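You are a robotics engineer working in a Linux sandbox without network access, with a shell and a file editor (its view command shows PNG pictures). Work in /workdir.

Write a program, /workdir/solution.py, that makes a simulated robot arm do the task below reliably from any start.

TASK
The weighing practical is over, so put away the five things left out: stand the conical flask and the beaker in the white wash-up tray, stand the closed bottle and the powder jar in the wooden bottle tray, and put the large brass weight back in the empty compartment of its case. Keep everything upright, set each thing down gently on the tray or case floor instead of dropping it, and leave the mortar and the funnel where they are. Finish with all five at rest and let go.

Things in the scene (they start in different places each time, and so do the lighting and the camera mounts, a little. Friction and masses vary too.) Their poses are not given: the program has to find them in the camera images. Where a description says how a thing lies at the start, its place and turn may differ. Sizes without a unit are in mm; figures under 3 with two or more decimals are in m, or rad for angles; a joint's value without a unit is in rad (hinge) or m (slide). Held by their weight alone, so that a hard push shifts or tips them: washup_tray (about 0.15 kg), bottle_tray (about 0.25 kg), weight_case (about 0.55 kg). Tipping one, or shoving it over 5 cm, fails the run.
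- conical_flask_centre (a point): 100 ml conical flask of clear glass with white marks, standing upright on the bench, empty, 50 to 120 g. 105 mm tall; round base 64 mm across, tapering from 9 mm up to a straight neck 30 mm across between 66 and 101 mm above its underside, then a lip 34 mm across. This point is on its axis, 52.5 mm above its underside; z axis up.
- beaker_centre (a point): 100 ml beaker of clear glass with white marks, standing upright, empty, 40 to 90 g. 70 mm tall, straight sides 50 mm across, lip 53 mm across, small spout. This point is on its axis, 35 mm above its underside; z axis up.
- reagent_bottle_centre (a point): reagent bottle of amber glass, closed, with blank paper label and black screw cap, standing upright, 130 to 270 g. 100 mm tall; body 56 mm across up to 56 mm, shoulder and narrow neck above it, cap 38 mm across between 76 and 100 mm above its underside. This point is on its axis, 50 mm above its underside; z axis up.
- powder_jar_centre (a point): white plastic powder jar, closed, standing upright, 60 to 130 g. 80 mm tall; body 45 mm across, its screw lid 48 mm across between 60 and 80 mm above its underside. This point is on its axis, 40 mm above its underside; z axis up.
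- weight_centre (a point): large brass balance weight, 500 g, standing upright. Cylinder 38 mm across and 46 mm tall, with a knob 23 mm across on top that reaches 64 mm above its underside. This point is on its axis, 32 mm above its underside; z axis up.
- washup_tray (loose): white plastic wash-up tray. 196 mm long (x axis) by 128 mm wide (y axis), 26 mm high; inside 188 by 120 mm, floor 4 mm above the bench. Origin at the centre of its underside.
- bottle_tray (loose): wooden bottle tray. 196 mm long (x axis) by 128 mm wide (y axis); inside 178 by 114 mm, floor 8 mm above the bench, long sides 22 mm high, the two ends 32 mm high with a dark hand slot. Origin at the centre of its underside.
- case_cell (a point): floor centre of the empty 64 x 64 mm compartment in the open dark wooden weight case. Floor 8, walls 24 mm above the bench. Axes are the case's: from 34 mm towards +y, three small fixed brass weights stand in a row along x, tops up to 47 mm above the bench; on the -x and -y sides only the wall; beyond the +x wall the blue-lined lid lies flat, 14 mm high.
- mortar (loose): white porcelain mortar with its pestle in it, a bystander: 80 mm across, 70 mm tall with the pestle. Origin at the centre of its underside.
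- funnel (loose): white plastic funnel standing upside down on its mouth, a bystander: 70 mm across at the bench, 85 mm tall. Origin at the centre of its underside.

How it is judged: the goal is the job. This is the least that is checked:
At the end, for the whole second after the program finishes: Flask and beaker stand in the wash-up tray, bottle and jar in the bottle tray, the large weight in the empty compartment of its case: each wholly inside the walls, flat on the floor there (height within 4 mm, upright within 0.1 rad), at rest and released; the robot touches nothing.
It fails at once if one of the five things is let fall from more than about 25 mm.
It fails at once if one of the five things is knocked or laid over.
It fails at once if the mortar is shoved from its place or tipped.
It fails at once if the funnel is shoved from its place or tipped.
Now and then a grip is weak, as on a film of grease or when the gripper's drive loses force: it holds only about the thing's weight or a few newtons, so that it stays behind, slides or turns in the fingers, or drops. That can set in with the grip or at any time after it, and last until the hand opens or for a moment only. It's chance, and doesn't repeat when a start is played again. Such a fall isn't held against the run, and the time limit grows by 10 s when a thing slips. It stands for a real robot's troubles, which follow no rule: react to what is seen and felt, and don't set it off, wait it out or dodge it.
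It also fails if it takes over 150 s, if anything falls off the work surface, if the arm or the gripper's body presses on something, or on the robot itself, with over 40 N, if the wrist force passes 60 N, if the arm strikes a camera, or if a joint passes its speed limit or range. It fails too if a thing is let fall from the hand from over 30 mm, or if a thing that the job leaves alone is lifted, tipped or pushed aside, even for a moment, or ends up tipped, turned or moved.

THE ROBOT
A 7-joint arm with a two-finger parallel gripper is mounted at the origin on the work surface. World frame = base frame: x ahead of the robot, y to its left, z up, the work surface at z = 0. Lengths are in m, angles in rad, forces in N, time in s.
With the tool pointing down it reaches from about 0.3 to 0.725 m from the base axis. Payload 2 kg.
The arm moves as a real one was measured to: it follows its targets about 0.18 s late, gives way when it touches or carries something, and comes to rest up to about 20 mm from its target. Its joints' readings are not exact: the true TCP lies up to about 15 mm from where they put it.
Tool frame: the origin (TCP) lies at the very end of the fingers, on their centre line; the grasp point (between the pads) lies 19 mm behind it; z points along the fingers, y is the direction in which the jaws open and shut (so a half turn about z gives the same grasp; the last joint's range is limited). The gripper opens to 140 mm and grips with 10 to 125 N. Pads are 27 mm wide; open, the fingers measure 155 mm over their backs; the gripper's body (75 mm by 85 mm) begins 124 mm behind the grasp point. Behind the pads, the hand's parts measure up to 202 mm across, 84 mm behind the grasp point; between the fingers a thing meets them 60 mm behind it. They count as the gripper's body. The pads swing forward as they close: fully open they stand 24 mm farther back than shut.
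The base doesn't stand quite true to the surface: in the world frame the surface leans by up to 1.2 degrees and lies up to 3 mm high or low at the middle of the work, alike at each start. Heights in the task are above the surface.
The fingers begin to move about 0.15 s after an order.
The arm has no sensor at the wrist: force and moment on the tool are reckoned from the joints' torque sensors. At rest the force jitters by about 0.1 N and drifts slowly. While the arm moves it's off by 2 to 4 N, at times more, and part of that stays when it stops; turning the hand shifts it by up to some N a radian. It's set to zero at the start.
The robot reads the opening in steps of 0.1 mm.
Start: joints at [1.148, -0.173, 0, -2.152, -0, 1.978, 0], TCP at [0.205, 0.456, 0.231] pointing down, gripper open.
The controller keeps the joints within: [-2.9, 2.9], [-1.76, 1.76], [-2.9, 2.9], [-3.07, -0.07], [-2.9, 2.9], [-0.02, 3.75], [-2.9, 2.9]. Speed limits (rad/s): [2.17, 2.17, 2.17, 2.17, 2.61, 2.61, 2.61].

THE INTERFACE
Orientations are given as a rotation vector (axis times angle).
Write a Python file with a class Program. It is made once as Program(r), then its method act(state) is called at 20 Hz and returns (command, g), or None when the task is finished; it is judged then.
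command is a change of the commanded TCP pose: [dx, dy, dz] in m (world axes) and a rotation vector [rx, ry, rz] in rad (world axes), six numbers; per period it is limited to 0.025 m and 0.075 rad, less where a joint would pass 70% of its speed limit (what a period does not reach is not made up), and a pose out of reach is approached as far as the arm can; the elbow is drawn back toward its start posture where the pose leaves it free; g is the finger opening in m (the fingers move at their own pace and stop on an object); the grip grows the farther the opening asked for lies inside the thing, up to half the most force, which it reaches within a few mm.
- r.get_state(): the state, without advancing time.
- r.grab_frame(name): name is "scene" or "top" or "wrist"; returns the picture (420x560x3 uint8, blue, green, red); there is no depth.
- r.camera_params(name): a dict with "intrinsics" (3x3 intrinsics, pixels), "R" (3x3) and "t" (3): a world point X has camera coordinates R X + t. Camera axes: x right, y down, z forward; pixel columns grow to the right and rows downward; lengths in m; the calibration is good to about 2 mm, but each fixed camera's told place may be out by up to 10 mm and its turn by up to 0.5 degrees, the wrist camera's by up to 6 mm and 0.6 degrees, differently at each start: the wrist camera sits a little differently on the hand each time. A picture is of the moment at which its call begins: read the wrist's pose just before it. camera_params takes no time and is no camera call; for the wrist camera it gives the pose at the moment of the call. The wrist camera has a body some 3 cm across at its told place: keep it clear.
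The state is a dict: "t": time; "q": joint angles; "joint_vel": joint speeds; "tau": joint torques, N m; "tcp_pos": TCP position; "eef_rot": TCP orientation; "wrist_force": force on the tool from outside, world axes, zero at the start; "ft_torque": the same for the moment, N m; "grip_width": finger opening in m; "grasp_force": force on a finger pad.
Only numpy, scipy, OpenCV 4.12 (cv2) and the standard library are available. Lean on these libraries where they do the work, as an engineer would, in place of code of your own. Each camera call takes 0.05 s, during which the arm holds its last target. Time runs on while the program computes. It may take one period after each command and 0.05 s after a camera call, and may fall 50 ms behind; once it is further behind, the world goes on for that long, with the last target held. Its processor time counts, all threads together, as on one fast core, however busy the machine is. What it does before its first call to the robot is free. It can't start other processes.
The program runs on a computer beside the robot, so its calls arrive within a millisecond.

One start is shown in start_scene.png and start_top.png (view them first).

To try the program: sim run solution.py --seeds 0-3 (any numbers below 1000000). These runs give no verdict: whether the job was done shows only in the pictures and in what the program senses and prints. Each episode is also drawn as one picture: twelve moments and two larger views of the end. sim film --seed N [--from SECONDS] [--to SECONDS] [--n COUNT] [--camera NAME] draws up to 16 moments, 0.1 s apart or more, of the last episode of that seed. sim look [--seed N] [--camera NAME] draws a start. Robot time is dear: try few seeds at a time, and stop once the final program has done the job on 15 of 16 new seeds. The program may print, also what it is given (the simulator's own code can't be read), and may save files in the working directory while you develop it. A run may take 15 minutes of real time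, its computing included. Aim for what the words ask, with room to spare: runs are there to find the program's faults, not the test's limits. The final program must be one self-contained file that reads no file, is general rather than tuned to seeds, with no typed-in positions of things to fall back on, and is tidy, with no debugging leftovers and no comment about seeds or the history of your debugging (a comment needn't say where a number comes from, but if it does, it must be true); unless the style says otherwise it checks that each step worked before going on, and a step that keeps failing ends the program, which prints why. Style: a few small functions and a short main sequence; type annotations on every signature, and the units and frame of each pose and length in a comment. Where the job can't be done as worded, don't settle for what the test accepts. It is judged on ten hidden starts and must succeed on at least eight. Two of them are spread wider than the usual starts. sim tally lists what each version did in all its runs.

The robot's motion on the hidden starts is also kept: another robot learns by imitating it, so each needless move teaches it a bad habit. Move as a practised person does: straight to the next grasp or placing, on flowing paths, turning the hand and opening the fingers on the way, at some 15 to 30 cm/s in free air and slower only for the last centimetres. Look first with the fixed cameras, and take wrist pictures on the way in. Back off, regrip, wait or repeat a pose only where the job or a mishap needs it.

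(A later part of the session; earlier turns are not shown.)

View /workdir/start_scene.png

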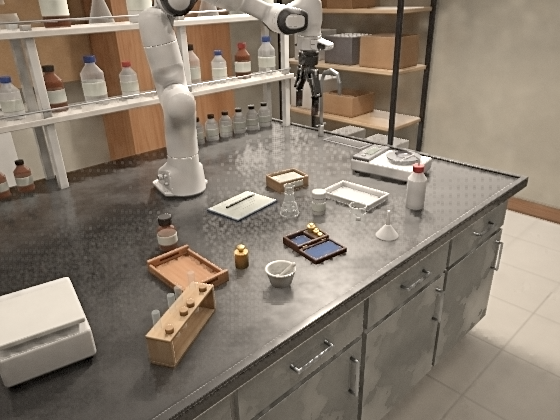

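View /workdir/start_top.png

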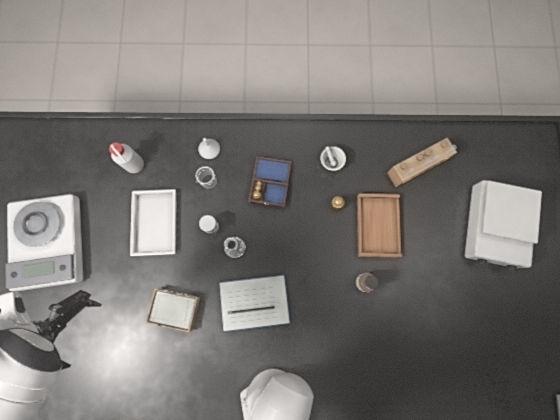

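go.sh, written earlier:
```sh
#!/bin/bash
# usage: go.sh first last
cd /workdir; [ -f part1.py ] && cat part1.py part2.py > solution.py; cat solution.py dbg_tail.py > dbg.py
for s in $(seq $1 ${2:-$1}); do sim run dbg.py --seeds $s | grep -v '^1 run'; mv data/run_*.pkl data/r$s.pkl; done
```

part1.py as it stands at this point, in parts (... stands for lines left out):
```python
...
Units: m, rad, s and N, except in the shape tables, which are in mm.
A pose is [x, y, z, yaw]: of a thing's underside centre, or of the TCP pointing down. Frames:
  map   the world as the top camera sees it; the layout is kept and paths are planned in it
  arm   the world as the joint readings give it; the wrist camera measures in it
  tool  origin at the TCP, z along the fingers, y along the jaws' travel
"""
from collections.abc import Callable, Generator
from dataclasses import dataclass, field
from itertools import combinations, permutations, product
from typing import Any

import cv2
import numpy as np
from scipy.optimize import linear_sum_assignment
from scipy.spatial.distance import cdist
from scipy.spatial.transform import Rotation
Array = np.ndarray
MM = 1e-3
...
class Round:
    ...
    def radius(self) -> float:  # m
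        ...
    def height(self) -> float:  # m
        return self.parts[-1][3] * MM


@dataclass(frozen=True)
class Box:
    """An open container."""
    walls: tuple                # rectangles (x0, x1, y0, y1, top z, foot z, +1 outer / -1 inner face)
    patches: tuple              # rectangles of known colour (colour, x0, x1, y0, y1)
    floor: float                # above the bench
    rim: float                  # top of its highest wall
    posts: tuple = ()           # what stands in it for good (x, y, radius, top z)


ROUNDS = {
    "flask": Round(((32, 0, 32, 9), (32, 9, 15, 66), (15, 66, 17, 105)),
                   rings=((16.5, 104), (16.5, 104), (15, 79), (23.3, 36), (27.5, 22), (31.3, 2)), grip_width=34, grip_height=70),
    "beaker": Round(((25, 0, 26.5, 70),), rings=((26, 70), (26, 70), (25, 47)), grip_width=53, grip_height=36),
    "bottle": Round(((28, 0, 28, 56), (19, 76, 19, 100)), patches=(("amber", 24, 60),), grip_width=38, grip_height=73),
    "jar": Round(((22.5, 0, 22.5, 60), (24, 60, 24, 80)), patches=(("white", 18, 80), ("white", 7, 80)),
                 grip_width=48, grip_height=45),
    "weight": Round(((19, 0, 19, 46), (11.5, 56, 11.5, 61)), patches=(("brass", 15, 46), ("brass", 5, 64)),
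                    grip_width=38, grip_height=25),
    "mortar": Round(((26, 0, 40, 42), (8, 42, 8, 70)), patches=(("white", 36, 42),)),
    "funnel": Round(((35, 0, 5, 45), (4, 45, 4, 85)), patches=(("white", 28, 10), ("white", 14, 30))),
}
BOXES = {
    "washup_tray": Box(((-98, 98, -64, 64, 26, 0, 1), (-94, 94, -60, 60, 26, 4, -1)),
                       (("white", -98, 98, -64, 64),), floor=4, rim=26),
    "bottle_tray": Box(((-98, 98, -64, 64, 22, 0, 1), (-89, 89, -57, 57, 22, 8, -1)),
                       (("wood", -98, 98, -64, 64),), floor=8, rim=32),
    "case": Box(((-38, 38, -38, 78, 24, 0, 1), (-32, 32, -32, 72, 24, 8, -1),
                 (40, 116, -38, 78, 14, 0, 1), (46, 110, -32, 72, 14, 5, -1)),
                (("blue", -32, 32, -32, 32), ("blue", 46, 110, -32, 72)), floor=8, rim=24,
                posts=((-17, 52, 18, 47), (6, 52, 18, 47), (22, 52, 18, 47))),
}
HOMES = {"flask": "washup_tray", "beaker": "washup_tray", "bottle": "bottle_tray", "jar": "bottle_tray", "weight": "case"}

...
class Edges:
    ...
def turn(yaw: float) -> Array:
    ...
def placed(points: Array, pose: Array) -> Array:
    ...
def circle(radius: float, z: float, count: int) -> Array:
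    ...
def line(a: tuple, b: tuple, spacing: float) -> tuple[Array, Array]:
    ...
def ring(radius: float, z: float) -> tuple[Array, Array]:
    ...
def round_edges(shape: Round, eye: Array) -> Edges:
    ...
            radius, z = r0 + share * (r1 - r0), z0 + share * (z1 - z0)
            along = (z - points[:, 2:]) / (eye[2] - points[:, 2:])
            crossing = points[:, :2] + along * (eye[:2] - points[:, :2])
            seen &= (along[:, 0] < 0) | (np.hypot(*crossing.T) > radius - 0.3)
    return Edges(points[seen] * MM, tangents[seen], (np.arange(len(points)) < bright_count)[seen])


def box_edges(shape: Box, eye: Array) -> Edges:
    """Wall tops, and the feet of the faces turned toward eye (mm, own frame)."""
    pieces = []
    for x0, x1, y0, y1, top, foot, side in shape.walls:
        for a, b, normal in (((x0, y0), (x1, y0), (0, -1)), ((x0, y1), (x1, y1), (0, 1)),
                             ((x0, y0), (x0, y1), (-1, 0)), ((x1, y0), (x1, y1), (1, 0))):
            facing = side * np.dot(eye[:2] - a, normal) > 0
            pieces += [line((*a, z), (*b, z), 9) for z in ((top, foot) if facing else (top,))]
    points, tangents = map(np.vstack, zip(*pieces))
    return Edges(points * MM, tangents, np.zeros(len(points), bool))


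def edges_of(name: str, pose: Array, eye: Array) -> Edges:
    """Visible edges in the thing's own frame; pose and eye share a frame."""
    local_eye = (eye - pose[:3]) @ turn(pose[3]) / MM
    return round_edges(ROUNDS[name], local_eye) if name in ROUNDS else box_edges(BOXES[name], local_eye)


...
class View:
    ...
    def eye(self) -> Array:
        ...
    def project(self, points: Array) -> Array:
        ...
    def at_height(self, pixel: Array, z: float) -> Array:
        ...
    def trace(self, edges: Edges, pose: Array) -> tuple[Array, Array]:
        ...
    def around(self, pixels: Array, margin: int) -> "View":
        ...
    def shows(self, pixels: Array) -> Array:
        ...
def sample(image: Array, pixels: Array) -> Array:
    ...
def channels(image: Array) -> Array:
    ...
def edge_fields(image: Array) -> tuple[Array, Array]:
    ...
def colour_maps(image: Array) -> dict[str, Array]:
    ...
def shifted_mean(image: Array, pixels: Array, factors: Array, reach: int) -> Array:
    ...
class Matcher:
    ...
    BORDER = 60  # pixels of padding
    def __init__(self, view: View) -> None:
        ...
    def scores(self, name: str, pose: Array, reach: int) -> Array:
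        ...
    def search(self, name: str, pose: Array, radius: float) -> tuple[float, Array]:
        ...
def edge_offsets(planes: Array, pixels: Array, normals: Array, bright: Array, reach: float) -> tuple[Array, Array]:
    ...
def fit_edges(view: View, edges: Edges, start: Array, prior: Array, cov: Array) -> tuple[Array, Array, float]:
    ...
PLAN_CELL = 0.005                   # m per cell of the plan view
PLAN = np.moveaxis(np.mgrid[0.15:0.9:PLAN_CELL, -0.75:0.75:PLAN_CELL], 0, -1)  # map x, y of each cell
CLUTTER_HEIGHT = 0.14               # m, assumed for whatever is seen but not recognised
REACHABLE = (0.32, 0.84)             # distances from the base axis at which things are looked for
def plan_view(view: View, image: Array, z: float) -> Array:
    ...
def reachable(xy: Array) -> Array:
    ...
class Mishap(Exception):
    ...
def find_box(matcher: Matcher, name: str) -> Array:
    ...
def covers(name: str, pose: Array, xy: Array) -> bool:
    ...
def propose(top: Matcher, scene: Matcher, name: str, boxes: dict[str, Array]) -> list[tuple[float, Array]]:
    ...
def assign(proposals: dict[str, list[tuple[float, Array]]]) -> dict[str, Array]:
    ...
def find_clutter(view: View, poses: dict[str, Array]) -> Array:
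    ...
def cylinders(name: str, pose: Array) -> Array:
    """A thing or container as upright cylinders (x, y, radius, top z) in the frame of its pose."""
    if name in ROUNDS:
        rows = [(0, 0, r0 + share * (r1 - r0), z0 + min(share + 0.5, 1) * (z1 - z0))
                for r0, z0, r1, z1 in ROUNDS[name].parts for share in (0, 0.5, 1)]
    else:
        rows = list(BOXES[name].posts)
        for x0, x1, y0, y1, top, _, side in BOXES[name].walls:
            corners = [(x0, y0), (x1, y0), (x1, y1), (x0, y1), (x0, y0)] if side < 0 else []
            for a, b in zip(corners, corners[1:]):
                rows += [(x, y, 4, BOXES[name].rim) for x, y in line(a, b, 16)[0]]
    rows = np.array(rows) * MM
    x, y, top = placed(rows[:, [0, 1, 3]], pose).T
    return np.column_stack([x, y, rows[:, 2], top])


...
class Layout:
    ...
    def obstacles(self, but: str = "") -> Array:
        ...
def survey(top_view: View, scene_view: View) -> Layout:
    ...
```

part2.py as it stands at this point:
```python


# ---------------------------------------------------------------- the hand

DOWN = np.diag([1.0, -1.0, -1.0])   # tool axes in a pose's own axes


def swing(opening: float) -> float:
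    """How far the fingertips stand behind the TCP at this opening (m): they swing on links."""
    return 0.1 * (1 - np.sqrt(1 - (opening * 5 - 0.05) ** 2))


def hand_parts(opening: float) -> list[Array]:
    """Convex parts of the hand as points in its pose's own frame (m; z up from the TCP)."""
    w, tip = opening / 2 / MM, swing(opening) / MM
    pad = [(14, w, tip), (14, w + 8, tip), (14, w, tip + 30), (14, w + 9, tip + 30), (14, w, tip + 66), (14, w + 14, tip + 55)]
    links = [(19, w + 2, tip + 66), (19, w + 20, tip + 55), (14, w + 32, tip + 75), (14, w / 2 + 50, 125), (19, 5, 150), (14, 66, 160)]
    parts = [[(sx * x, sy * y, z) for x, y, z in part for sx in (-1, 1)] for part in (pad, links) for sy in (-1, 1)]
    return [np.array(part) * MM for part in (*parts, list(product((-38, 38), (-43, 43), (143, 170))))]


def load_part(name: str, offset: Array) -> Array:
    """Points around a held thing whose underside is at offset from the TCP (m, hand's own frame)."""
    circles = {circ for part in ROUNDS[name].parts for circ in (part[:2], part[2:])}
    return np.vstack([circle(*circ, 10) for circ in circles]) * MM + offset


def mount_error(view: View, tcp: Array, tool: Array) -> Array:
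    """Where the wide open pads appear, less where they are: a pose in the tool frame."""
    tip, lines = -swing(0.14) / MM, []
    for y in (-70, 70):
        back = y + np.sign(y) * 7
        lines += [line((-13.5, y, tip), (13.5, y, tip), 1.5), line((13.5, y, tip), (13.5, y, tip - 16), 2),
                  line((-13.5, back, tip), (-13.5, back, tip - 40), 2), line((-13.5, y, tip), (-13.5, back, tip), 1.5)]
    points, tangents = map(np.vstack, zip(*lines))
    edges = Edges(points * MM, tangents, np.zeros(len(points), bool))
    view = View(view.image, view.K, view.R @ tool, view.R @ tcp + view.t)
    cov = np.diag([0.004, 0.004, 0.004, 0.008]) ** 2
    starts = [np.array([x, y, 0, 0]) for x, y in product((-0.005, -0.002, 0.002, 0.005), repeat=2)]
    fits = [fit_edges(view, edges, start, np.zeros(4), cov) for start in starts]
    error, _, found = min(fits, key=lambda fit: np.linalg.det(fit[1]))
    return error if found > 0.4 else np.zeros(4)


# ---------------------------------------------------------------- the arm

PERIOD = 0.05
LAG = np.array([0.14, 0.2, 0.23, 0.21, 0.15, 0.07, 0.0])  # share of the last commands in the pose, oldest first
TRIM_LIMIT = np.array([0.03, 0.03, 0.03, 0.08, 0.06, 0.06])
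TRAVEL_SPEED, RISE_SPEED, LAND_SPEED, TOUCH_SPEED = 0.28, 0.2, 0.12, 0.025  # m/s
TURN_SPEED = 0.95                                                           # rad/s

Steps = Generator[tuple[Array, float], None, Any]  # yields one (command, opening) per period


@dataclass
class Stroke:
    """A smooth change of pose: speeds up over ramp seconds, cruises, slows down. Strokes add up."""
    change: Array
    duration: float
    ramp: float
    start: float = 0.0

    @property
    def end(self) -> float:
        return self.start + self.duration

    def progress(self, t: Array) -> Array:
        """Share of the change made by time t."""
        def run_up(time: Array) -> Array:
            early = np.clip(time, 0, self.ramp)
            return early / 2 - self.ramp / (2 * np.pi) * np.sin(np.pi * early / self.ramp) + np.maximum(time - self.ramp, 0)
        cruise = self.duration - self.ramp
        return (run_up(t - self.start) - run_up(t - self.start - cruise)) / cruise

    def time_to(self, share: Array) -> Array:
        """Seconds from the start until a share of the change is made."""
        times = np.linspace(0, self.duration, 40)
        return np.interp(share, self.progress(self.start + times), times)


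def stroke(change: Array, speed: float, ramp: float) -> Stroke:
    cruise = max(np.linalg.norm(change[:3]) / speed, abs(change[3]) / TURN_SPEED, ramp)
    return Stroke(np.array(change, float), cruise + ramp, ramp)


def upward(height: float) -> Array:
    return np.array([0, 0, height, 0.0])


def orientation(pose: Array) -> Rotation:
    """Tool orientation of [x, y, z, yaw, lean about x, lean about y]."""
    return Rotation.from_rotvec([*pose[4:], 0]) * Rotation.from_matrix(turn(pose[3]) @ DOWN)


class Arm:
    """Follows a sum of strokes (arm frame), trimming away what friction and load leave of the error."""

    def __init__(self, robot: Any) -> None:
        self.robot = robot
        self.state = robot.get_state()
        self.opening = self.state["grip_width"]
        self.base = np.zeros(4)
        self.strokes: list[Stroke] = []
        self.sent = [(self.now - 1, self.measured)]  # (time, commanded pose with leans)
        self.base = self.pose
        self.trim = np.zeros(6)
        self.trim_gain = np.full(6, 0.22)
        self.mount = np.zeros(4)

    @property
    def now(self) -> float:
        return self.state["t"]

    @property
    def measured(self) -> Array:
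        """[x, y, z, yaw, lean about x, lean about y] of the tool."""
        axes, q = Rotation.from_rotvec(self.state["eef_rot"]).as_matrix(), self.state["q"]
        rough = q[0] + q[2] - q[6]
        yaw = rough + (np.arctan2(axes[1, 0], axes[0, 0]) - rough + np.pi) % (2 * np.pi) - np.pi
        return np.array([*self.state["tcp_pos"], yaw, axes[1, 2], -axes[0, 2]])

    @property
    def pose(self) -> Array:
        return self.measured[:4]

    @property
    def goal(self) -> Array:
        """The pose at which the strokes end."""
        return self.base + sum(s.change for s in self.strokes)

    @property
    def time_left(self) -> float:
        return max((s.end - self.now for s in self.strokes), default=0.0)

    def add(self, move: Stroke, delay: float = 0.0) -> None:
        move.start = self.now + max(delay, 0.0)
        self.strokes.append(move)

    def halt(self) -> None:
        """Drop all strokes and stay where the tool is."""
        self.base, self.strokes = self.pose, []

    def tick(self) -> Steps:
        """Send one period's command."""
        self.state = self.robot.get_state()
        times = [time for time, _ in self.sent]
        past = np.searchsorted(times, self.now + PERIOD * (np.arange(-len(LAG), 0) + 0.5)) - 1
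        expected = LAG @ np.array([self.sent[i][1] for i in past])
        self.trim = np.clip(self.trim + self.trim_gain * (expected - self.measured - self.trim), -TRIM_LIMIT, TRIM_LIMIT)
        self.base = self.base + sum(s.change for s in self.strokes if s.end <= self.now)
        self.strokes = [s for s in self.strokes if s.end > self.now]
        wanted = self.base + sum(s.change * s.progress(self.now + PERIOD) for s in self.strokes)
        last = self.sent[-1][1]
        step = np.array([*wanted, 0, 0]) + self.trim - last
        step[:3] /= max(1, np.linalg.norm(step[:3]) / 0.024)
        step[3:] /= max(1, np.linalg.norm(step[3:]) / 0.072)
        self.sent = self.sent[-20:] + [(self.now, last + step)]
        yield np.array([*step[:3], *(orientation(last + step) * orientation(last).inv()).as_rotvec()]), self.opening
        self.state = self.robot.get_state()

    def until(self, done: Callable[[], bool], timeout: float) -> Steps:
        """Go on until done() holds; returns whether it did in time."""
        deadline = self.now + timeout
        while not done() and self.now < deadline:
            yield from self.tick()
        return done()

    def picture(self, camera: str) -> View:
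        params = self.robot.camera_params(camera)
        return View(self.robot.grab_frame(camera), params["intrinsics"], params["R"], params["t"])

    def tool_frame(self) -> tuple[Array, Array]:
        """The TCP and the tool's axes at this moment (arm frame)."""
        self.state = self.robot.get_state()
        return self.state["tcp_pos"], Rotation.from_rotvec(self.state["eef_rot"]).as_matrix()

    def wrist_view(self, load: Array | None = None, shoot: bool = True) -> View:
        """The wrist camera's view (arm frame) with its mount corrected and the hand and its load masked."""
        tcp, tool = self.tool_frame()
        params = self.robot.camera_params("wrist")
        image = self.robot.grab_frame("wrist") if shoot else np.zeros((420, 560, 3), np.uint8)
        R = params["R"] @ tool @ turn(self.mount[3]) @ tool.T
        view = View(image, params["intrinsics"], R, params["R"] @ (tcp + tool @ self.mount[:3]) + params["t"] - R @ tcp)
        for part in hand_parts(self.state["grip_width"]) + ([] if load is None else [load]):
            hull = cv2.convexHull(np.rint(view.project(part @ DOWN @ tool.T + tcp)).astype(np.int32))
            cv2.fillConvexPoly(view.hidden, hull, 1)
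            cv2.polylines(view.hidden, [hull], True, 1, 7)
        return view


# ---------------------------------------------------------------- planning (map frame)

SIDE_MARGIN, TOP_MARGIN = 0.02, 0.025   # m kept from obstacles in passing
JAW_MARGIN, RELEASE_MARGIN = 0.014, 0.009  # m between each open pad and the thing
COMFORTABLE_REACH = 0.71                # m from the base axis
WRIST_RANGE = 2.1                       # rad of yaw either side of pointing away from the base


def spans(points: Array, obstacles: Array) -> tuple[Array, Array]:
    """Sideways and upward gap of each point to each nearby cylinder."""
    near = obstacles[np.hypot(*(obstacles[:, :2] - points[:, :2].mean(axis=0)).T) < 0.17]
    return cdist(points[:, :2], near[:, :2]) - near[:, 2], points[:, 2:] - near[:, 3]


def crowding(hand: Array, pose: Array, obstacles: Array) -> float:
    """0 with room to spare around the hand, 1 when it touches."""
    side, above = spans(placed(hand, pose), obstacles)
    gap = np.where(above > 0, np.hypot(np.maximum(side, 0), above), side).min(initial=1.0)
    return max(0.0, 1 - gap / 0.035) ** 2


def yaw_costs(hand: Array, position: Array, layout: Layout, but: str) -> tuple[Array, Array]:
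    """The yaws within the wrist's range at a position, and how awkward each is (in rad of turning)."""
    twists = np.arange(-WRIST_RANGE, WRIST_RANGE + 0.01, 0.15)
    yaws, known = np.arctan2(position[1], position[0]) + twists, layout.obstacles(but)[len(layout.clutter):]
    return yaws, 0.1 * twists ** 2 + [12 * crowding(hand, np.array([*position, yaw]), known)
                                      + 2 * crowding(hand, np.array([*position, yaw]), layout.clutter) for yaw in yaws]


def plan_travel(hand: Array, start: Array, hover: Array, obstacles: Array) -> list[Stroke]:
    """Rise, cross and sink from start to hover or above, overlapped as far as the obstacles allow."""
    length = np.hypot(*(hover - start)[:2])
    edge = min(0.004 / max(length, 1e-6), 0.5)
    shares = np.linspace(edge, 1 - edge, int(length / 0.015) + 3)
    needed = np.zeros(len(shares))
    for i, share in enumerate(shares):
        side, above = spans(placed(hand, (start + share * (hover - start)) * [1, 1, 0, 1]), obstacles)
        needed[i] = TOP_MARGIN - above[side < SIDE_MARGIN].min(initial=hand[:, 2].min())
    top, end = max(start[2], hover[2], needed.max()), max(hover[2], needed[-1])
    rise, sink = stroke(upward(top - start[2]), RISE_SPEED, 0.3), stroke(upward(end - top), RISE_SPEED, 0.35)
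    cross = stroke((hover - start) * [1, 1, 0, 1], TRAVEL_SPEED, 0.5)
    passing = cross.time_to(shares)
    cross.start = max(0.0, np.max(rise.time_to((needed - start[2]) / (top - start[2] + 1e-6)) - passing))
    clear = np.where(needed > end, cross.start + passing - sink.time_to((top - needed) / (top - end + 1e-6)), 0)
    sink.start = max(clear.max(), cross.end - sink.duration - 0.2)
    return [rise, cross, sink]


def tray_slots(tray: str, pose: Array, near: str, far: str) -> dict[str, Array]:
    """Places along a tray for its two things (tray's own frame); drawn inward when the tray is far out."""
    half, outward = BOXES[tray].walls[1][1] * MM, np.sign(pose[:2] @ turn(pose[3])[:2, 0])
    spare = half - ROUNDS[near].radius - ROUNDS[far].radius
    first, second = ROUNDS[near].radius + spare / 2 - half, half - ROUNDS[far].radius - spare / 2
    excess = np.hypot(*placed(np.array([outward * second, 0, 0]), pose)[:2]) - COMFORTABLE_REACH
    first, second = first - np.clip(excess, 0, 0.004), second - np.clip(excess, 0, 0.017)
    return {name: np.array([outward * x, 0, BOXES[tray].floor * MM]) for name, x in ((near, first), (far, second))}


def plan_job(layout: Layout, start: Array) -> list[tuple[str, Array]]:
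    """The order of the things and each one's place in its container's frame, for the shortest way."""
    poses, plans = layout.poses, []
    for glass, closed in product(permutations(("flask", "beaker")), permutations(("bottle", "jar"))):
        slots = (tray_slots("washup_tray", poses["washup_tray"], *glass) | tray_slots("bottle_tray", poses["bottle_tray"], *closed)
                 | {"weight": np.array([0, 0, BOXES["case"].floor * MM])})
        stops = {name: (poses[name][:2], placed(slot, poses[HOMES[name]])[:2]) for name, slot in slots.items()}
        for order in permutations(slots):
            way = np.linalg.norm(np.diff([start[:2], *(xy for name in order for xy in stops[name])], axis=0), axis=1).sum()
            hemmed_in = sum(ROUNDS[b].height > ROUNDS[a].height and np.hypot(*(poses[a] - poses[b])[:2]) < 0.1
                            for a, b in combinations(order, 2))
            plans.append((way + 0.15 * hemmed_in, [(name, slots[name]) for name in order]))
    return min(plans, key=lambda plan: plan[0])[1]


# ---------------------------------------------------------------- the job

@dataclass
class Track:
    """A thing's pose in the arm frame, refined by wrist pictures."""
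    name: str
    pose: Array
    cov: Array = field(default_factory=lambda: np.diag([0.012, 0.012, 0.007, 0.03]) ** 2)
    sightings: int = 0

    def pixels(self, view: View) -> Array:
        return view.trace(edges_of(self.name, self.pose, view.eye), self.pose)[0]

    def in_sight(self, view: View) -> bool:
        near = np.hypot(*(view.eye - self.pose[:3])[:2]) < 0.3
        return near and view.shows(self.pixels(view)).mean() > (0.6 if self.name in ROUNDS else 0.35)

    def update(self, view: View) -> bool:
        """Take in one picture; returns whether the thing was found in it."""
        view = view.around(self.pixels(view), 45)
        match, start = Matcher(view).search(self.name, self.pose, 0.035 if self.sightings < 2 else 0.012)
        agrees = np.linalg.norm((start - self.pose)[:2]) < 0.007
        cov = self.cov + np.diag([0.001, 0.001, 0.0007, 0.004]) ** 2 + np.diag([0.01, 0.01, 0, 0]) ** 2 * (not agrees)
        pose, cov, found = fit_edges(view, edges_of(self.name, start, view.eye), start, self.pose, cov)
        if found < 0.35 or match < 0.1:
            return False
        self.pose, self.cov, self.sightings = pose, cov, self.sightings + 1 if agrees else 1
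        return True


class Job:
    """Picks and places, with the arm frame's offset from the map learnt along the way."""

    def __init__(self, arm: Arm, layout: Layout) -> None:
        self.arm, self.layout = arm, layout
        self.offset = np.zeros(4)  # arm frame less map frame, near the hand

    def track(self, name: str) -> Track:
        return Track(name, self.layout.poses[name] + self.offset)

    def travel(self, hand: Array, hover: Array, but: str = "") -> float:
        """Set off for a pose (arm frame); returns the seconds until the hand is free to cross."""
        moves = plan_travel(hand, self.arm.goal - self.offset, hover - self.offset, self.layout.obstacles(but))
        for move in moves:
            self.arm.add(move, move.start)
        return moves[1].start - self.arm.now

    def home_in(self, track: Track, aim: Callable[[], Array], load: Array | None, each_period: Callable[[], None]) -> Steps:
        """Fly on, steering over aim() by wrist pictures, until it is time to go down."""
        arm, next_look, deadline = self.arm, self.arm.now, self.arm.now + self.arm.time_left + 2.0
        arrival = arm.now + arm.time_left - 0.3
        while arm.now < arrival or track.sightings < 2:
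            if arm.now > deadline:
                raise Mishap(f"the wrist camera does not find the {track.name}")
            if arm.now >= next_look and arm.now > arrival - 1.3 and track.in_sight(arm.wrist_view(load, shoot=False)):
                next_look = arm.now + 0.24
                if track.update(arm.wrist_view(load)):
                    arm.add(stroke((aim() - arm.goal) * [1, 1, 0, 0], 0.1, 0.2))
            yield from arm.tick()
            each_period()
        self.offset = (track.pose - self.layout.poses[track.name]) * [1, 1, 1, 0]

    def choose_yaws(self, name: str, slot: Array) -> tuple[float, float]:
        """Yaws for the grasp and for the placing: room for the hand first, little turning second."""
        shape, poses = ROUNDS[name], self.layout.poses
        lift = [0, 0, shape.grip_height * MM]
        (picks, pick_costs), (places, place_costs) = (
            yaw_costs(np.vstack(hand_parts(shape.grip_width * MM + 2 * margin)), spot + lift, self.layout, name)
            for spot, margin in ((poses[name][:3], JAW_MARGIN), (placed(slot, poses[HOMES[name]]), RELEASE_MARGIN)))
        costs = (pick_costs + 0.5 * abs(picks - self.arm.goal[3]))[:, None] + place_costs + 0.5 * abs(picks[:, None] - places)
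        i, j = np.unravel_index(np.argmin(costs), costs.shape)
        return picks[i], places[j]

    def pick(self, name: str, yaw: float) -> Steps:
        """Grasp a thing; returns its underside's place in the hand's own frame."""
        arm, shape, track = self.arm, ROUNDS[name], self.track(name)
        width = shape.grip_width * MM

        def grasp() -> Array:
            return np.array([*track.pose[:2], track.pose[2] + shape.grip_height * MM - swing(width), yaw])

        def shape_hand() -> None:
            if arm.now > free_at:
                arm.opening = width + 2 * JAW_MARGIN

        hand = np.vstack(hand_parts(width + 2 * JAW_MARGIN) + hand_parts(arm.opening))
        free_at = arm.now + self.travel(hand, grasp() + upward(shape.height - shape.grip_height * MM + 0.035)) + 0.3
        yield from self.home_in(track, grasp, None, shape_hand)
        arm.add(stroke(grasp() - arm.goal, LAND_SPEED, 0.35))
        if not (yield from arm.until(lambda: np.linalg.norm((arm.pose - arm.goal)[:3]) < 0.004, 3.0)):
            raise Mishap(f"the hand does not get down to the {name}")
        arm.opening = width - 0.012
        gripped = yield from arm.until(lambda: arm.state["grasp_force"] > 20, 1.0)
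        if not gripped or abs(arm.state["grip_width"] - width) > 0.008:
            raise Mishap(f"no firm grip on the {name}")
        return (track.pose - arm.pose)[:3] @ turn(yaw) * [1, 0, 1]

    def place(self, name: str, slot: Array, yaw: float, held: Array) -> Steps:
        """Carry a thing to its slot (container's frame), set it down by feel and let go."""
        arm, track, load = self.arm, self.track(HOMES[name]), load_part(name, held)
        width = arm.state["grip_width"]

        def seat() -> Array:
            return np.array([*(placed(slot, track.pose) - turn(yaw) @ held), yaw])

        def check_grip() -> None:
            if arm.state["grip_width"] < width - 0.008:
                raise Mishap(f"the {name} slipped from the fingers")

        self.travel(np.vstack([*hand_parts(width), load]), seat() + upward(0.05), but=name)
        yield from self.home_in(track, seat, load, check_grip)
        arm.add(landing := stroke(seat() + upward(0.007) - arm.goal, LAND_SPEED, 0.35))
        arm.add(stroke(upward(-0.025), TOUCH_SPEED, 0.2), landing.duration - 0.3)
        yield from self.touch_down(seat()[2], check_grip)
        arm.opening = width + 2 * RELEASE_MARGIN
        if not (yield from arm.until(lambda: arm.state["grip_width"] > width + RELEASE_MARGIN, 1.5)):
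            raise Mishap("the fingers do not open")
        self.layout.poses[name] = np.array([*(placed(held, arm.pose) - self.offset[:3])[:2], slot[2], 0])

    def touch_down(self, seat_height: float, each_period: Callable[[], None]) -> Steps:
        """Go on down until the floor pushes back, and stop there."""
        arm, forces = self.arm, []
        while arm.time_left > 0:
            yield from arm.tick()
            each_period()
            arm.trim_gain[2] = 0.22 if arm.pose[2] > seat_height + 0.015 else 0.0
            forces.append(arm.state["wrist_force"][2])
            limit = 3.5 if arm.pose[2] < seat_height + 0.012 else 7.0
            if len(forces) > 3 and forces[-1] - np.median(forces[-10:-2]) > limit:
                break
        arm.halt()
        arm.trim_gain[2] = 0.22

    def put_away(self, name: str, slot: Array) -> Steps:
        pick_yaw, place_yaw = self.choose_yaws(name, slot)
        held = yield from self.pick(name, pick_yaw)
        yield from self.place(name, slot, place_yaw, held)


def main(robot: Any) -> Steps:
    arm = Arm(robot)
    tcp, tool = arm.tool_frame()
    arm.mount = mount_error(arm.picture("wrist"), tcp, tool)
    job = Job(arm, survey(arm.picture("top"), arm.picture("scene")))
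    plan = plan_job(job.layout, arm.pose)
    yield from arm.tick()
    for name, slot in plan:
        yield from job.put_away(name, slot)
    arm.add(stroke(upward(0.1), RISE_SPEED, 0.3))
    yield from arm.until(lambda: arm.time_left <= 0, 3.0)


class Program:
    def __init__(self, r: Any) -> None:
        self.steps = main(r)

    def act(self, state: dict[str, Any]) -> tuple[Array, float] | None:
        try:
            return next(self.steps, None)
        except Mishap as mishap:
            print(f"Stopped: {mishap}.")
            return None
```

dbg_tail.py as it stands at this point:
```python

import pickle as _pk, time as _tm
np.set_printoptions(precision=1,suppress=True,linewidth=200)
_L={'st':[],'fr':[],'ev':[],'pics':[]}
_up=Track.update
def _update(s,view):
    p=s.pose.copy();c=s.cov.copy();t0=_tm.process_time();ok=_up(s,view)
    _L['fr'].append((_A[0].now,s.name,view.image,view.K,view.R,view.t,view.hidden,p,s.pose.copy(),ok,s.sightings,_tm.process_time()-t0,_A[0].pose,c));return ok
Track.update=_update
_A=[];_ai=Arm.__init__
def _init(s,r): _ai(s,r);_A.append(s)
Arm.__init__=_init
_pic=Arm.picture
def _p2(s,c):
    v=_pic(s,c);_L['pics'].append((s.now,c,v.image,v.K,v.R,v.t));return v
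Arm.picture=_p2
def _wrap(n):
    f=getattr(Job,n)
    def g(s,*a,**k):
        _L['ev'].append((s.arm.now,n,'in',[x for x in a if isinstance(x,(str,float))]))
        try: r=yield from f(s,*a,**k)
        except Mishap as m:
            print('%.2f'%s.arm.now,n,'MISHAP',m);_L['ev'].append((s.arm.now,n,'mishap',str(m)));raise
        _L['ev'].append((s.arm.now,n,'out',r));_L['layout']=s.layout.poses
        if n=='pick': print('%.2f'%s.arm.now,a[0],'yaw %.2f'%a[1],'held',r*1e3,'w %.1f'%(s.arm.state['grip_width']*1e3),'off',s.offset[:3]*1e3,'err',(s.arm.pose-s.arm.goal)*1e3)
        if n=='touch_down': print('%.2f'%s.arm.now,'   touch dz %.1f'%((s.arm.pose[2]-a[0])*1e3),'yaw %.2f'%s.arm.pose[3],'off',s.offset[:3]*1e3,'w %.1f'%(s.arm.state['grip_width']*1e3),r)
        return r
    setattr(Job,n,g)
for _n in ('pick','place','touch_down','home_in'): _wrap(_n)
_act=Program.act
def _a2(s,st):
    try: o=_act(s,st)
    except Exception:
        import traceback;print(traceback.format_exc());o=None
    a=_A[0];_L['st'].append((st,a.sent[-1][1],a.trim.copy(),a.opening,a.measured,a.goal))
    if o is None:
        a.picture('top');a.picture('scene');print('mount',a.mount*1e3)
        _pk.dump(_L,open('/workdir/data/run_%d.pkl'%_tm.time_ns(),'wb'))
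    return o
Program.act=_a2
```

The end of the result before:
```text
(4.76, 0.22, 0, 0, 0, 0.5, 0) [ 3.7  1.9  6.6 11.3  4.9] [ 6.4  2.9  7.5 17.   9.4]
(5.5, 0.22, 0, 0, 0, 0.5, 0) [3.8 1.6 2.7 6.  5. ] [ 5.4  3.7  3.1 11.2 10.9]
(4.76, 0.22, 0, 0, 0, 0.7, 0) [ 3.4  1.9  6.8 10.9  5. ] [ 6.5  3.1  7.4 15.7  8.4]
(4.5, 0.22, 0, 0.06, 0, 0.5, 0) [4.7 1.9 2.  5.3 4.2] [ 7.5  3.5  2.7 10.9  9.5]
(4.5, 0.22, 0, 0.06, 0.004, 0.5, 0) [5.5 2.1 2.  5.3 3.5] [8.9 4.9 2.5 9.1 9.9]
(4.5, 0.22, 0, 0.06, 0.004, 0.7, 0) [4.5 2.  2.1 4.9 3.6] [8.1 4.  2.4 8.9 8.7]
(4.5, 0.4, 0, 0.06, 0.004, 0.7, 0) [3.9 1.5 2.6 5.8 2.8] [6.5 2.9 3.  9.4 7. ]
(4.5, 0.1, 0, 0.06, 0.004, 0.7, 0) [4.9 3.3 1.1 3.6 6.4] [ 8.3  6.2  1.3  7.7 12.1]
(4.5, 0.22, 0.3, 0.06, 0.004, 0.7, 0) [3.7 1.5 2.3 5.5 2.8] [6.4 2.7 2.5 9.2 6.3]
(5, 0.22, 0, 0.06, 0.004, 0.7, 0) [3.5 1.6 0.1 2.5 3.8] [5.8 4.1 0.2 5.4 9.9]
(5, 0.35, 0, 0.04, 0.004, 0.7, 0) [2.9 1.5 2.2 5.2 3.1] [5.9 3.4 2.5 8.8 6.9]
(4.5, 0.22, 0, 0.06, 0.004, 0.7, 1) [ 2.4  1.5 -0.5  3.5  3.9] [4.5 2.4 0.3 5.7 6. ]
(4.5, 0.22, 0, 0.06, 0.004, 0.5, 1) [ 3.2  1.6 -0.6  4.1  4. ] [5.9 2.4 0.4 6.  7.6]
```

```bash
cd /workdir; python3 - <<'E'
s=open('part1.py').read()
s=s.replace("# rectangles (x0, x1, y0, y1, top z, foot z, +1 outer / -1 inner face)","# rectangles (x0, x1, y0, y1, top z along x, top z along y, foot z, +1 outer / -1 inner)")
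s=s.replace("    rim: float                  # top of its highest wall\n","").replace(", rim=26","").replace(", rim=32","").replace(" rim=24,","")
s=s.replace("((-98, 98, -64, 64, 26, 0, 1), (-94, 94, -60, 60, 26, 4, -1))","((-102, 102, -68, 68, 26, 26, 24, 1), (-94, 94, -60, 60, 26, 26, 4, -1))").replace('("white", -98, 98, -64, 64)','("white", -102, 102, -68, 68)')
s=s.replace("((-98, 98, -64, 64, 22, 0, 1), (-89, 89, -57, 57, 22, 8, -1))","((-98, 98, -64, 64, 22, 32, 0, 1), (-89, 89, -57, 57, 22, 32, 8, -1))")
s=s.replace("24, 0, 1), (-32, 32, -32, 72, 24, 8, -1)","24, 24, 0, 1), (-32, 32, -32, 72, 24, 24, 8, -1)").replace("14, 0, 1), (46, 110, -32, 72, 14, 5, -1)","14, 14, 0, 1), (46, 110, -32, 72, 14, 14, 5, -1)")
a=s.index('def box_edges');b=s.index('def edges_of')
s=s[:a]+'''def faces(shape: Box) -> list[tuple]:
    """Each face of the walls: its two ends (x, y), top z, foot z and the direction it looks in."""
    return [(a, b, top, foot, side * np.array(normal))
            for x0, x1, y0, y1, top_x, top_y, foot, side in shape.walls
            for a, b, top, normal in (((x0, y0), (x1, y0), top_x, (0, -1)), ((x0, y1), (x1, y1), top_x, (0, 1)),
                                      ((x0, y0), (x0, y1), top_y, (-1, 0)), ((x1, y0), (x1, y1), top_y, (1, 0)))]


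def box_edges(shape: Box, eye: Array) -> Edges:
    """Wall tops, and the feet of the faces turned toward eye (mm, own frame)."""
    pieces = [line((*a, z), (*b, z), 9) for a, b, top, foot, normal in faces(shape)
              for z in ((top, foot) if (eye[:2] - a) @ normal > 0 else (top,))]
    points, tangents = map(np.vstack, zip(*pieces))
    return Edges(points * MM, tangents, np.zeros(len(points), bool))


'''+s[b:]
a=s.index('        rows = list(BOXES[name].posts)');b=s.index('    rows = np.array(rows) * MM')
s=s[:a]+'''        rows = [*BOXES[name].posts, *((x, y, 1, top) for a, b, top, *_ in faces(BOXES[name]) for x, y in line(a, b, 14)[0])]
'''+s[b:]
open('part1.py','w').write(s)

s=open('part2.py').read()
s=s.replace("LAG = np.array([0.14, 0.2, 0.23, 0.21, 0.15, 0.07, 0.0])","LAG = np.array([0.03, 0.08, 0.18, 0.26, 0.24, 0.14, 0.06, 0.01, 0])")
s=s.replace("TRIM_LIMIT =","TRIM_GAIN = 0.26\nTRIM_LIMIT =").replace("        self.trim_gain = np.full(6, 0.22)\n","").replace("self.trim_gain *","TRIM_GAIN *")
s=s.replace('''    def halt(self) -> None:
        """Drop all strokes and stay where the tool is."""
        self.base, self.strokes = self.pose, []
''','''    def wanted(self, t: float) -> Array:
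        return self.base + sum(s.change * s.progress(t) for s in self.strokes)

    def halt(self, pose: Array) -> None:
        """Drop all strokes and stay at a pose."""
        self.base, self.strokes = pose, []
''').replace("        wanted = self.base + sum(s.change * s.progress(self.now + PERIOD) for s in self.strokes)\n","").replace("np.array([*wanted, 0, 0])","np.array([*self.wanted(self.now + PERIOD), 0, 0])")
s=s.replace('''timeout: float) -> Steps:
        """Go on until done() holds; returns whether it did in time."""
        deadline = self.now + timeout
        while not done() and self.now < deadline:
            yield from self.tick()
        return done()
''','''timeout: float, *chores: Callable[[], None]) -> Steps:
        """Go on until done() holds, with the chores done every period; returns whether it held in time."""
        deadline = self.now + timeout
        while not done():
            if self.now > deadline:
                return False
            for chore in chores:
                chore()
            yield from self.tick()
        return True
''')
s=s.replace("TRAVEL_SPEED, 0.5)","TRAVEL_SPEED, 0.6)").replace("RISE_SPEED, 0.3), stroke(upward(end - top), RISE_SPEED, 0.35)","RISE_SPEED, 0.35), stroke(upward(end - top), RISE_SPEED, 0.4)")
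a=s.index('    def in_sight');b=s.index('    def update')
s=s[:a]+'''    def in_sight(self, view: View) -> bool:
        away = view.eye - self.pose[:3]
        return np.hypot(*away[:2]) < 0.7 * away[2] and view.shows(self.pixels(view)).mean() > (0.55 if self.name in ROUNDS else 0.35)

'''+s[b:]
a=s.index('class Job:');b=s.index('def main(')
s=s[:a]+'''@dataclass
class Pilot:
    """Takes wrist pictures of a tracked thing on the way in and bends the path by what they show."""
    arm: Arm
    track: Track
    aim: Callable[[], Array]    # the hand's final pose (arm frame) for the track's present pose
    last_look: float            # height above that pose (m) at which looking ends
    load: Array | None = None   # points of the held thing (hand's own frame)
    next_look: float = 0.0

    def steer(self) -> None:
        arm, before = self.arm, self.aim()
        due = arm.now >= self.next_look and arm.pose[2] > before[2] + self.last_look
        if due and self.track.in_sight(arm.wrist_view(self.load, shoot=False)):
            self.next_look = arm.now + 0.24
            if self.track.update(arm.wrist_view(self.load)):
                arm.add(stroke(self.aim() - before, 0.1, 0.2))

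    def approach(self, *chores: Callable[[], None]) -> Steps:
        """Fly on until the thing is found and it is time to go down."""
        arm, arrival = self.arm, self.arm.now + self.arm.time_left - 0.3
        self.next_look = arrival - 0.9
        if not (yield from arm.until(lambda: arm.now >= arrival and self.track.sightings >= 2,
                                     arm.time_left + 1.5, self.steer, *chores)):
            raise Mishap(f"the wrist camera does not find the {self.track.name}")


@dataclass
class Grip:
    """A thing in the hand."""
    name: str
    width: float        # the opening on gripping
    offset: Array       # its underside from the TCP (m, hand's own frame)
    origin: Array       # the pose it was grasped in (arm frame)

    def holds(self, arm: Arm) -> bool:
        return arm.state["grip_width"] > self.width - 0.005


class Job:
    """Picks and places, with the arm frame's offset from the map learnt along the way."""

    def __init__(self, arm: Arm, layout: Layout) -> None:
        self.arm, self.layout = arm, layout
        self.offset = np.zeros(4)  # arm frame less map frame, near the hand
        self.grip: Grip | None = None

    def track(self, name: str) -> Track:
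        return Track(name, self.layout.poses[name] + self.offset)

    def learn(self, track: Track) -> None:
        self.offset = (track.pose - self.layout.poses[track.name]) * [1, 1, 1, 0]

    def travel(self, hand: Array, hover: Array) -> float:
        """Set off for a pose (arm frame); returns the time at which the hand starts to cross."""
        obstacles = self.layout.obstacles(but=self.grip.name if self.grip else "")
        moves = plan_travel(hand, self.arm.goal - self.offset, hover - self.offset, obstacles)
        for move in moves:
            self.arm.add(move, move.start)
        return moves[1].start

    def choose_yaws(self, name: str, slot: Array) -> tuple[float, float]:
        """Yaws for the grasp and for the placing: room for the hand first, little turning second."""
        shape, poses = ROUNDS[name], self.layout.poses
        lift = [0, 0, shape.grip_height * MM]
        (picks, pick_costs), (places, place_costs) = (
            yaw_costs(np.vstack(hand_parts(shape.grip_width * MM + 2 * margin)), spot + lift, self.layout, name)
            for spot, margin in ((poses[name][:3], JAW_MARGIN), (placed(slot, poses[HOMES[name]]), RELEASE_MARGIN)))
        costs = (pick_costs + 0.5 * abs(picks - self.arm.goal[3]))[:, None] + place_costs + 0.5 * abs(picks[:, None] - places)
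        i, j = np.unravel_index(np.argmin(costs), costs.shape)
        return picks[i], places[j]

    def pick(self, name: str, yaw: float) -> Steps:
        """Fly to a thing and grip it from above."""
        arm, shape, track = self.arm, ROUNDS[name], self.track(name)
        width, overlap = shape.grip_width * MM, shape.height - shape.grip_height * MM

        def grasp() -> Array:
            return np.array([*track.pose[:2], track.pose[2] + shape.grip_height * MM - swing(width), yaw])

        def shape_hand() -> None:
            if arm.now > crossing + 0.3:
                arm.opening = width + 2 * JAW_MARGIN

        def around_it() -> bool:
            error = arm.pose - grasp()
            return np.hypot(*error[:2]) < 0.0045 and error[2] < 0.007

        hand = np.vstack(hand_parts(width + 2 * JAW_MARGIN) + hand_parts(arm.opening))
        crossing = self.travel(hand, grasp() + upward(overlap + 0.04))
        pilot = Pilot(arm, track, grasp, last_look=overlap + 0.015)
        yield from pilot.approach(shape_hand)
        arm.add(stroke(grasp() - arm.goal, LAND_SPEED, 0.4))
        if not (yield from arm.until(around_it, arm.time_left + 1.5, pilot.steer, shape_hand, self.watch_force())):
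            raise Mishap(f"the hand does not get down to the {name}")
        self.learn(track)
        arm.opening = width - 0.014
        gripped = yield from arm.until(lambda: arm.state["grasp_force"] > FIRM_GRIP, 0.8)
        if not gripped or abs(arm.state["grip_width"] - width) > 0.008:
            raise Mishap(f"no firm grip on the {name}")
        self.grip = Grip(name, arm.state["grip_width"], (track.pose - arm.pose)[:3] @ turn(yaw) * [1, 0, 1], arm.pose)

    def watch_force(self) -> Callable[[], None]:
        """A chore that stops the empty hand when it runs into something from above."""
        free = self.arm.state["wrist_force"][2]

        def check() -> None:
            if self.arm.state["wrist_force"][2] > free + 12:
                self.arm.halt(self.arm.pose)
                raise Mishap("the hand ran into something")
        return check

    def watch_grip(self) -> None:
        if not self.grip.holds(self.arm):
            raise Mishap(f"the {self.grip.name} slipped from the fingers")

    def watch_lift(self) -> None:
        """While the thing is still over its old place, a grip that fades is better taken anew."""
        near = np.hypot(*(self.arm.pose - self.grip.origin)[:2]) < 0.015
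        if near and self.arm.state["grasp_force"] < FIRM_GRIP:
            raise Mishap(f"the grip on the {self.grip.name} went weak")

    def place(self, slot: Array, yaw: float) -> Steps:
        """Carry the held thing to its slot (container's frame), set it down and let go."""
        arm, grip = self.arm, self.grip
        track, load = self.track(HOMES[grip.name]), load_part(grip.name, grip.offset)

        def seat() -> Array:
            return np.array([*(placed(slot, track.pose) - turn(yaw) @ grip.offset), yaw])

        self.travel(np.vstack([*hand_parts(grip.width), load]), seat() + upward(0.06))
        pilot = Pilot(arm, track, seat, last_look=0.045, load=load)
        yield from pilot.approach(self.watch_grip, self.watch_lift)
        yield from self.set_down(seat, pilot.steer)
        self.learn(track)
        self.layout.poses[grip.name] = np.array([*(placed(grip.offset, arm.pose) - self.offset[:3])[:2], slot[2], 0])

    def set_down(self, seat: Callable[[], Array], *chores: Callable[[], None]) -> Steps:
        """Lower the held thing toward seat(), the last part slowly, until the floor pushes back; let go."""
        arm, grip, forces = self.arm, self.grip, []

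        def landed() -> bool:
            forces.append(arm.state["wrist_force"][2])
            height = arm.pose[2] - seat()[2]
            pushed = len(forces) > 3 and forces[-1] - np.median(forces[-10:-2]) > (3 if height < 0.012 else 7)
            return pushed or height < -0.009

        arm.add(landing := stroke(seat() + upward(0.007) - arm.goal, LAND_SPEED, 0.4))
        arm.add(stroke(upward(-0.02), TOUCH_SPEED, 0.2), landing.duration - 0.25)
        if not (yield from arm.until(landed, arm.time_left + 1.0, self.watch_grip, *chores)):
            raise Mishap(f"the {grip.name} does not get down")
        arm.halt(arm.pose)
        self.grip, arm.opening = None, grip.width + 2 * RELEASE_MARGIN
        if not (yield from arm.until(lambda: arm.state["grip_width"] > grip.width + RELEASE_MARGIN, 1.5)):
            raise Mishap("the fingers do not open")

    def put_back(self) -> Steps:
        """Stand the held thing where it was taken from."""
        arm, grip = self.arm, self.grip
        if np.hypot(*(arm.goal - grip.origin)[:2]) > 0.08:
            self.travel(np.vstack([*hand_parts(grip.width), load_part(grip.name, grip.offset)]), grip.origin + upward(0.04))
        else:
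            arm.add(stroke((grip.origin - arm.goal) * [1, 1, 0, 1], TRAVEL_SPEED, 0.2))
        yield from arm.until(lambda: arm.time_left < 0.1, 10, self.watch_grip)
        yield from self.set_down(lambda: grip.origin)

    def find_again(self, name: str, near: Array) -> Steps:
        """Open, rise to where the wrist camera overlooks a place (arm frame), and look for a thing there."""
        arm, others = self.arm, {k: pose for k, pose in self.layout.poses.items() if k != name and k in ROUNDS}
        self.grip, arm.opening = None, ROUNDS[name].grip_width * MM + 2 * JAW_MARGIN
        yield from arm.until(lambda: arm.state["grip_width"] > arm.opening - 0.01, 1.0)
        lookout = np.array([*near[:2], 0.19, arm.goal[3]])
        arm.add(rise := stroke(upward(lookout[2] - arm.goal[2]), RISE_SPEED, 0.35))
        arm.add(stroke((lookout - arm.goal) * [1, 1, 0, 0], TRAVEL_SPEED, 0.4), rise.duration - 0.5)
        yield from arm.until(lambda: arm.time_left <= 0, 5)
        matcher = Matcher(arm.wrist_view())
        found = [matcher.search(name, np.array([near[0] + dx, near[1] + dy, self.offset[2], 0]), 0.025)
                 for dx, dy in product(np.arange(-0.16, 0.17, 0.04), repeat=2)]
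        match, pose = max(((match, pose - self.offset) for match, pose in found
                           if not any(covers(*other, (pose - self.offset)[:2]) for other in others.items())),
                          key=lambda pair: pair[0])
        if match < 0.25:
            raise Mishap(f"the {name} is not to be seen standing near where it was lost")
        self.layout.poses[name] = pose

    def recover(self, name: str) -> Steps:
        """After a mishap: stop, leave the thing standing and know where it is."""
        arm = self.arm
        arm.halt(arm.wanted(arm.now))
        if self.grip and self.grip.holds(arm):
            with suppress(Mishap):
                return (yield from self.put_back())
            arm.halt(arm.wanted(arm.now))
        yield from self.find_again(name, arm.pose if self.grip else self.track(name).pose)

    def put_away(self, name: str, slot: Array) -> Steps:
        for _ in range(ATTEMPTS):
            try:
                pick_yaw, place_yaw = self.choose_yaws(name, slot)
                yield from self.pick(name, pick_yaw)
                return (yield from self.place(slot, place_yaw))
            except Mishap as mishap:
                print(f"{self.arm.now:.1f} s: {mishap}")
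                yield from self.recover(name)
        raise Mishap(f"the {name} is not put away after {ATTEMPTS} attempts")


'''+s[b:]
s=s.replace("# ---------------------------------------------------------------- the job\n","# ---------------------------------------------------------------- the job\n\nFIRM_GRIP = 25.0    # N on a pad\nATTEMPTS = 4\n\n")
open('part2.py','w').write(s)
s=open('dbg_tail.py').read()
a=s.index("        if n=='pick'");b=s.index("        return r")
s=s[:a]+'''        if n=='pick': print('%.2f'%s.arm.now,a[0],'yaw %.2f'%a[1],'held',s.grip.offset*1e3,'w %.1f'%(s.arm.state['grip_width']*1e3),'off',s.offset[:3]*1e3,'err',(s.arm.pose-s.arm.goal)*1e3)
        if n=='set_down': _L['ev'].append((s.arm.now,'dz',s.arm.goal-a[0]()));print('%.2f'%s.arm.now,'     touch',(s.arm.goal-a[0]())*1e3,'yaw %.2f'%s.arm.pose[3],'minforce %.0f'%min(x[0]['grasp_force'] for x in _L['st'][-40:-6]))
        if n=='find_again': print('%.2f'%s.arm.now,'found',s.layout.poses[a[0]]*1e3,a[1]*1e3)
'''+s[b:]
s=s.replace("('pick','place','touch_down','home_in')","('pick','place','set_down','find_again','put_back')").replace("print('%.2f'%s.arm.now,n,'MISHAP',m);","")
s+='''
_wv=Arm.wrist_view
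def _wv2(s,load=None,shoot=True):
    v=_wv(s,load,shoot)
    if shoot: _L.setdefault('wv',[]).append((s.now,v.image,v.K,v.R,v.t,v.hidden,s.state))
    return v
Arm.wrist_view=_wv2
'''
open('dbg_tail.py','w').write(s)
E
sed -i 's/^from dataclasses/from contextlib import suppress\nfrom dataclasses/' part1.py; ./go.sh 0 2
```

```text
seed 0: ran (35.8 s, 1.15 s of it while the program computed)
  peaks (forces smoothed over 0.04 s; joint_speed as a share of its limit): {'wrist_N': 7.18, 'joint_speed': 0.5}
  printed:
    4.03 jar yaw 0.52 held [ -1.6   0.  -45.8] w 45.5 off [-0.4 -6.4  8.7] err [ 1.6  0.3  2.6 -4.1]
    7.08      touch [ 0.   0.1  1.  -0.3] yaw 0.23 minforce 62
    10.78 beaker yaw 0.77 held [ -2.1  -0.  -35.9] w 48.8 off [-2.8 -9.3  9.5] err [1.4 1.6 2.2 0.6]
    15.18      touch [ 2.9 -0.8 -2.4  0. ] yaw -0.08 minforce 62
    17.73 flask yaw -0.14 held [  2.1   0.  -70.4] w 29.1 off [ -2.4 -12.6   2.2] err [-2.2 -0.4  1.2  0.3]
    20.82      touch [ 0.6 -0.2 -2.3  0.1] yaw -0.13 minforce 60
    24.48 weight yaw -1.54 held [ -3.2  -0.  -26.3] w 34.8 off [ -1.  -15.7  -2. ] err [ 1.5 -3.1  2.3  0.5]
    27.32      touch [-0.1  0.1 -5.4  0. ] yaw -1.53 minforce 64
    30.18 bottle yaw -0.62 held [  1.2   0.  -73.9] w 35.0 off [ 0.8 -8.   3.3] err [-1.3  0.3  1.9 -0.5]
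    33.52      touch [ 3.5 -1.   0.5  0.2] yaw -0.60 minforce 63
    mount [ 4.4 -0.9 -4.  -0.7]
seed 0 drawn, picture: /workdir/pics/film_27_0.png
seed 1: ran (36.38 s, 1.18 s of it while the program computed)
  peaks (forces smoothed over 0.04 s; joint_speed as a share of its limit): {'wrist_N': 7.11, 'joint_speed': 0.57}
  printed:
    4.96 beaker yaw 0.06 held [ -1.1   0.  -36. ] w 48.1 off [ 12.2 -19.3   7.9] err [ 1.2 -0.6  2.3  0.9]
    8.16      touch [ 2.   0.4  5.  -0.5] yaw 0.06 minforce 62
    10.66 flask yaw -0.01 held [  2.2   0.  -70.4] w 29.5 off [ 15.7 -24.7   3.1] err [-2.2 -1.2  1.2  3.6]
    13.96      touch [ 1.1 -0.1  1.8 -0.2] yaw -0.08 minforce 59
    16.96 weight yaw -0.15 held [  0.9   0.  -26.3] w 34.9 off [ 18.6 -20.5  -0.6] err [-1.  -0.4  2.2  1.4]
    21.01      touch [ 0.6  2.1 -7.9 -3.3] yaw -1.15 minforce 63
    23.66 bottle yaw -1.02 held [ -2.5  -0.  -73.9] w 34.9 off [ 12.7 -26.3   3.1] err [ 2.2 -1.6  1.9 -0.3]
    27.81      touch [ 2.3 -1.3  2.   2.5] yaw -0.91 minforce 64
    31.26 jar yaw 0.09 held [  1.  -0. -45.] w 45.6 off [ 15.7 -20.9   7.8] err [-1.1  0.6  1.8 -1.5]
    34.11      touch [ 2.   0.6  1.2 -0.1] yaw 0.21 minforce 62
    mount [ 3.8  4.6 -2.7 -1.6]
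seed 1 drawn, picture: /workdir/pics/film_28_1.png
seed 2: ran (42.1 s, 1.25 s of it while the program computed)
  peaks (forces smoothed over 0.04 s; joint_speed as a share of its limit): {'wrist_N': 8.65, 'joint_speed': 0.37}
  printed:
    4.48 beaker yaw 0.43 held [ -2.5  -0.  -35.1] w 48.0 off [-2.1 -9.2 12.1] err [ 1.9  1.7  1.5 -0.1]
    9.53      touch [ 0.7  2.1 -9.1  9.6] yaw 0.23 minforce 62
    13.13 weight yaw 1.22 held [ -0.1   0.  -26.8] w 34.5 off [-4.5 -9.4  1.8] err [ 0.5 -0.1  2.8  5.6]
    16.53      touch [ 0.3 -1.2 -5.6  4.2] yaw 1.51 minforce 63
    19.98 jar yaw 0.02 held [ -0.3  -0.  -45.3] w 45.5 off [-9.3 -8.   4.8] err [ 0.3  0.5  2.1 -0.3]
    24.13      touch [ 1.4 -0.1  1.1  1.1] yaw -0.10 minforce 62
    27.73 flask yaw -0.17 held [ -0.7  -0.  -72.3] w 29.3 off [ -1.7 -10.8   5.4] err [0.7 0.1 3.  0. ]
    32.48      touch [ 1.7  1.2 -4.7 -0.2] yaw -0.20 minforce 58
    35.08 bottle yaw -0.24 held [  1.5   0.  -73.9] w 34.9 off [ -5.2 -11.4   2.6] err [-1.7 -0.4  1.9  0.1]
    39.83      touch [ 1.1 -0.8  4.  -2. ] yaw -0.28 minforce 62
    mount [ 5.3 -0.6 -0.2  5.4]
seed 2 drawn, picture: /workdir/pics/film_29_2.png
```

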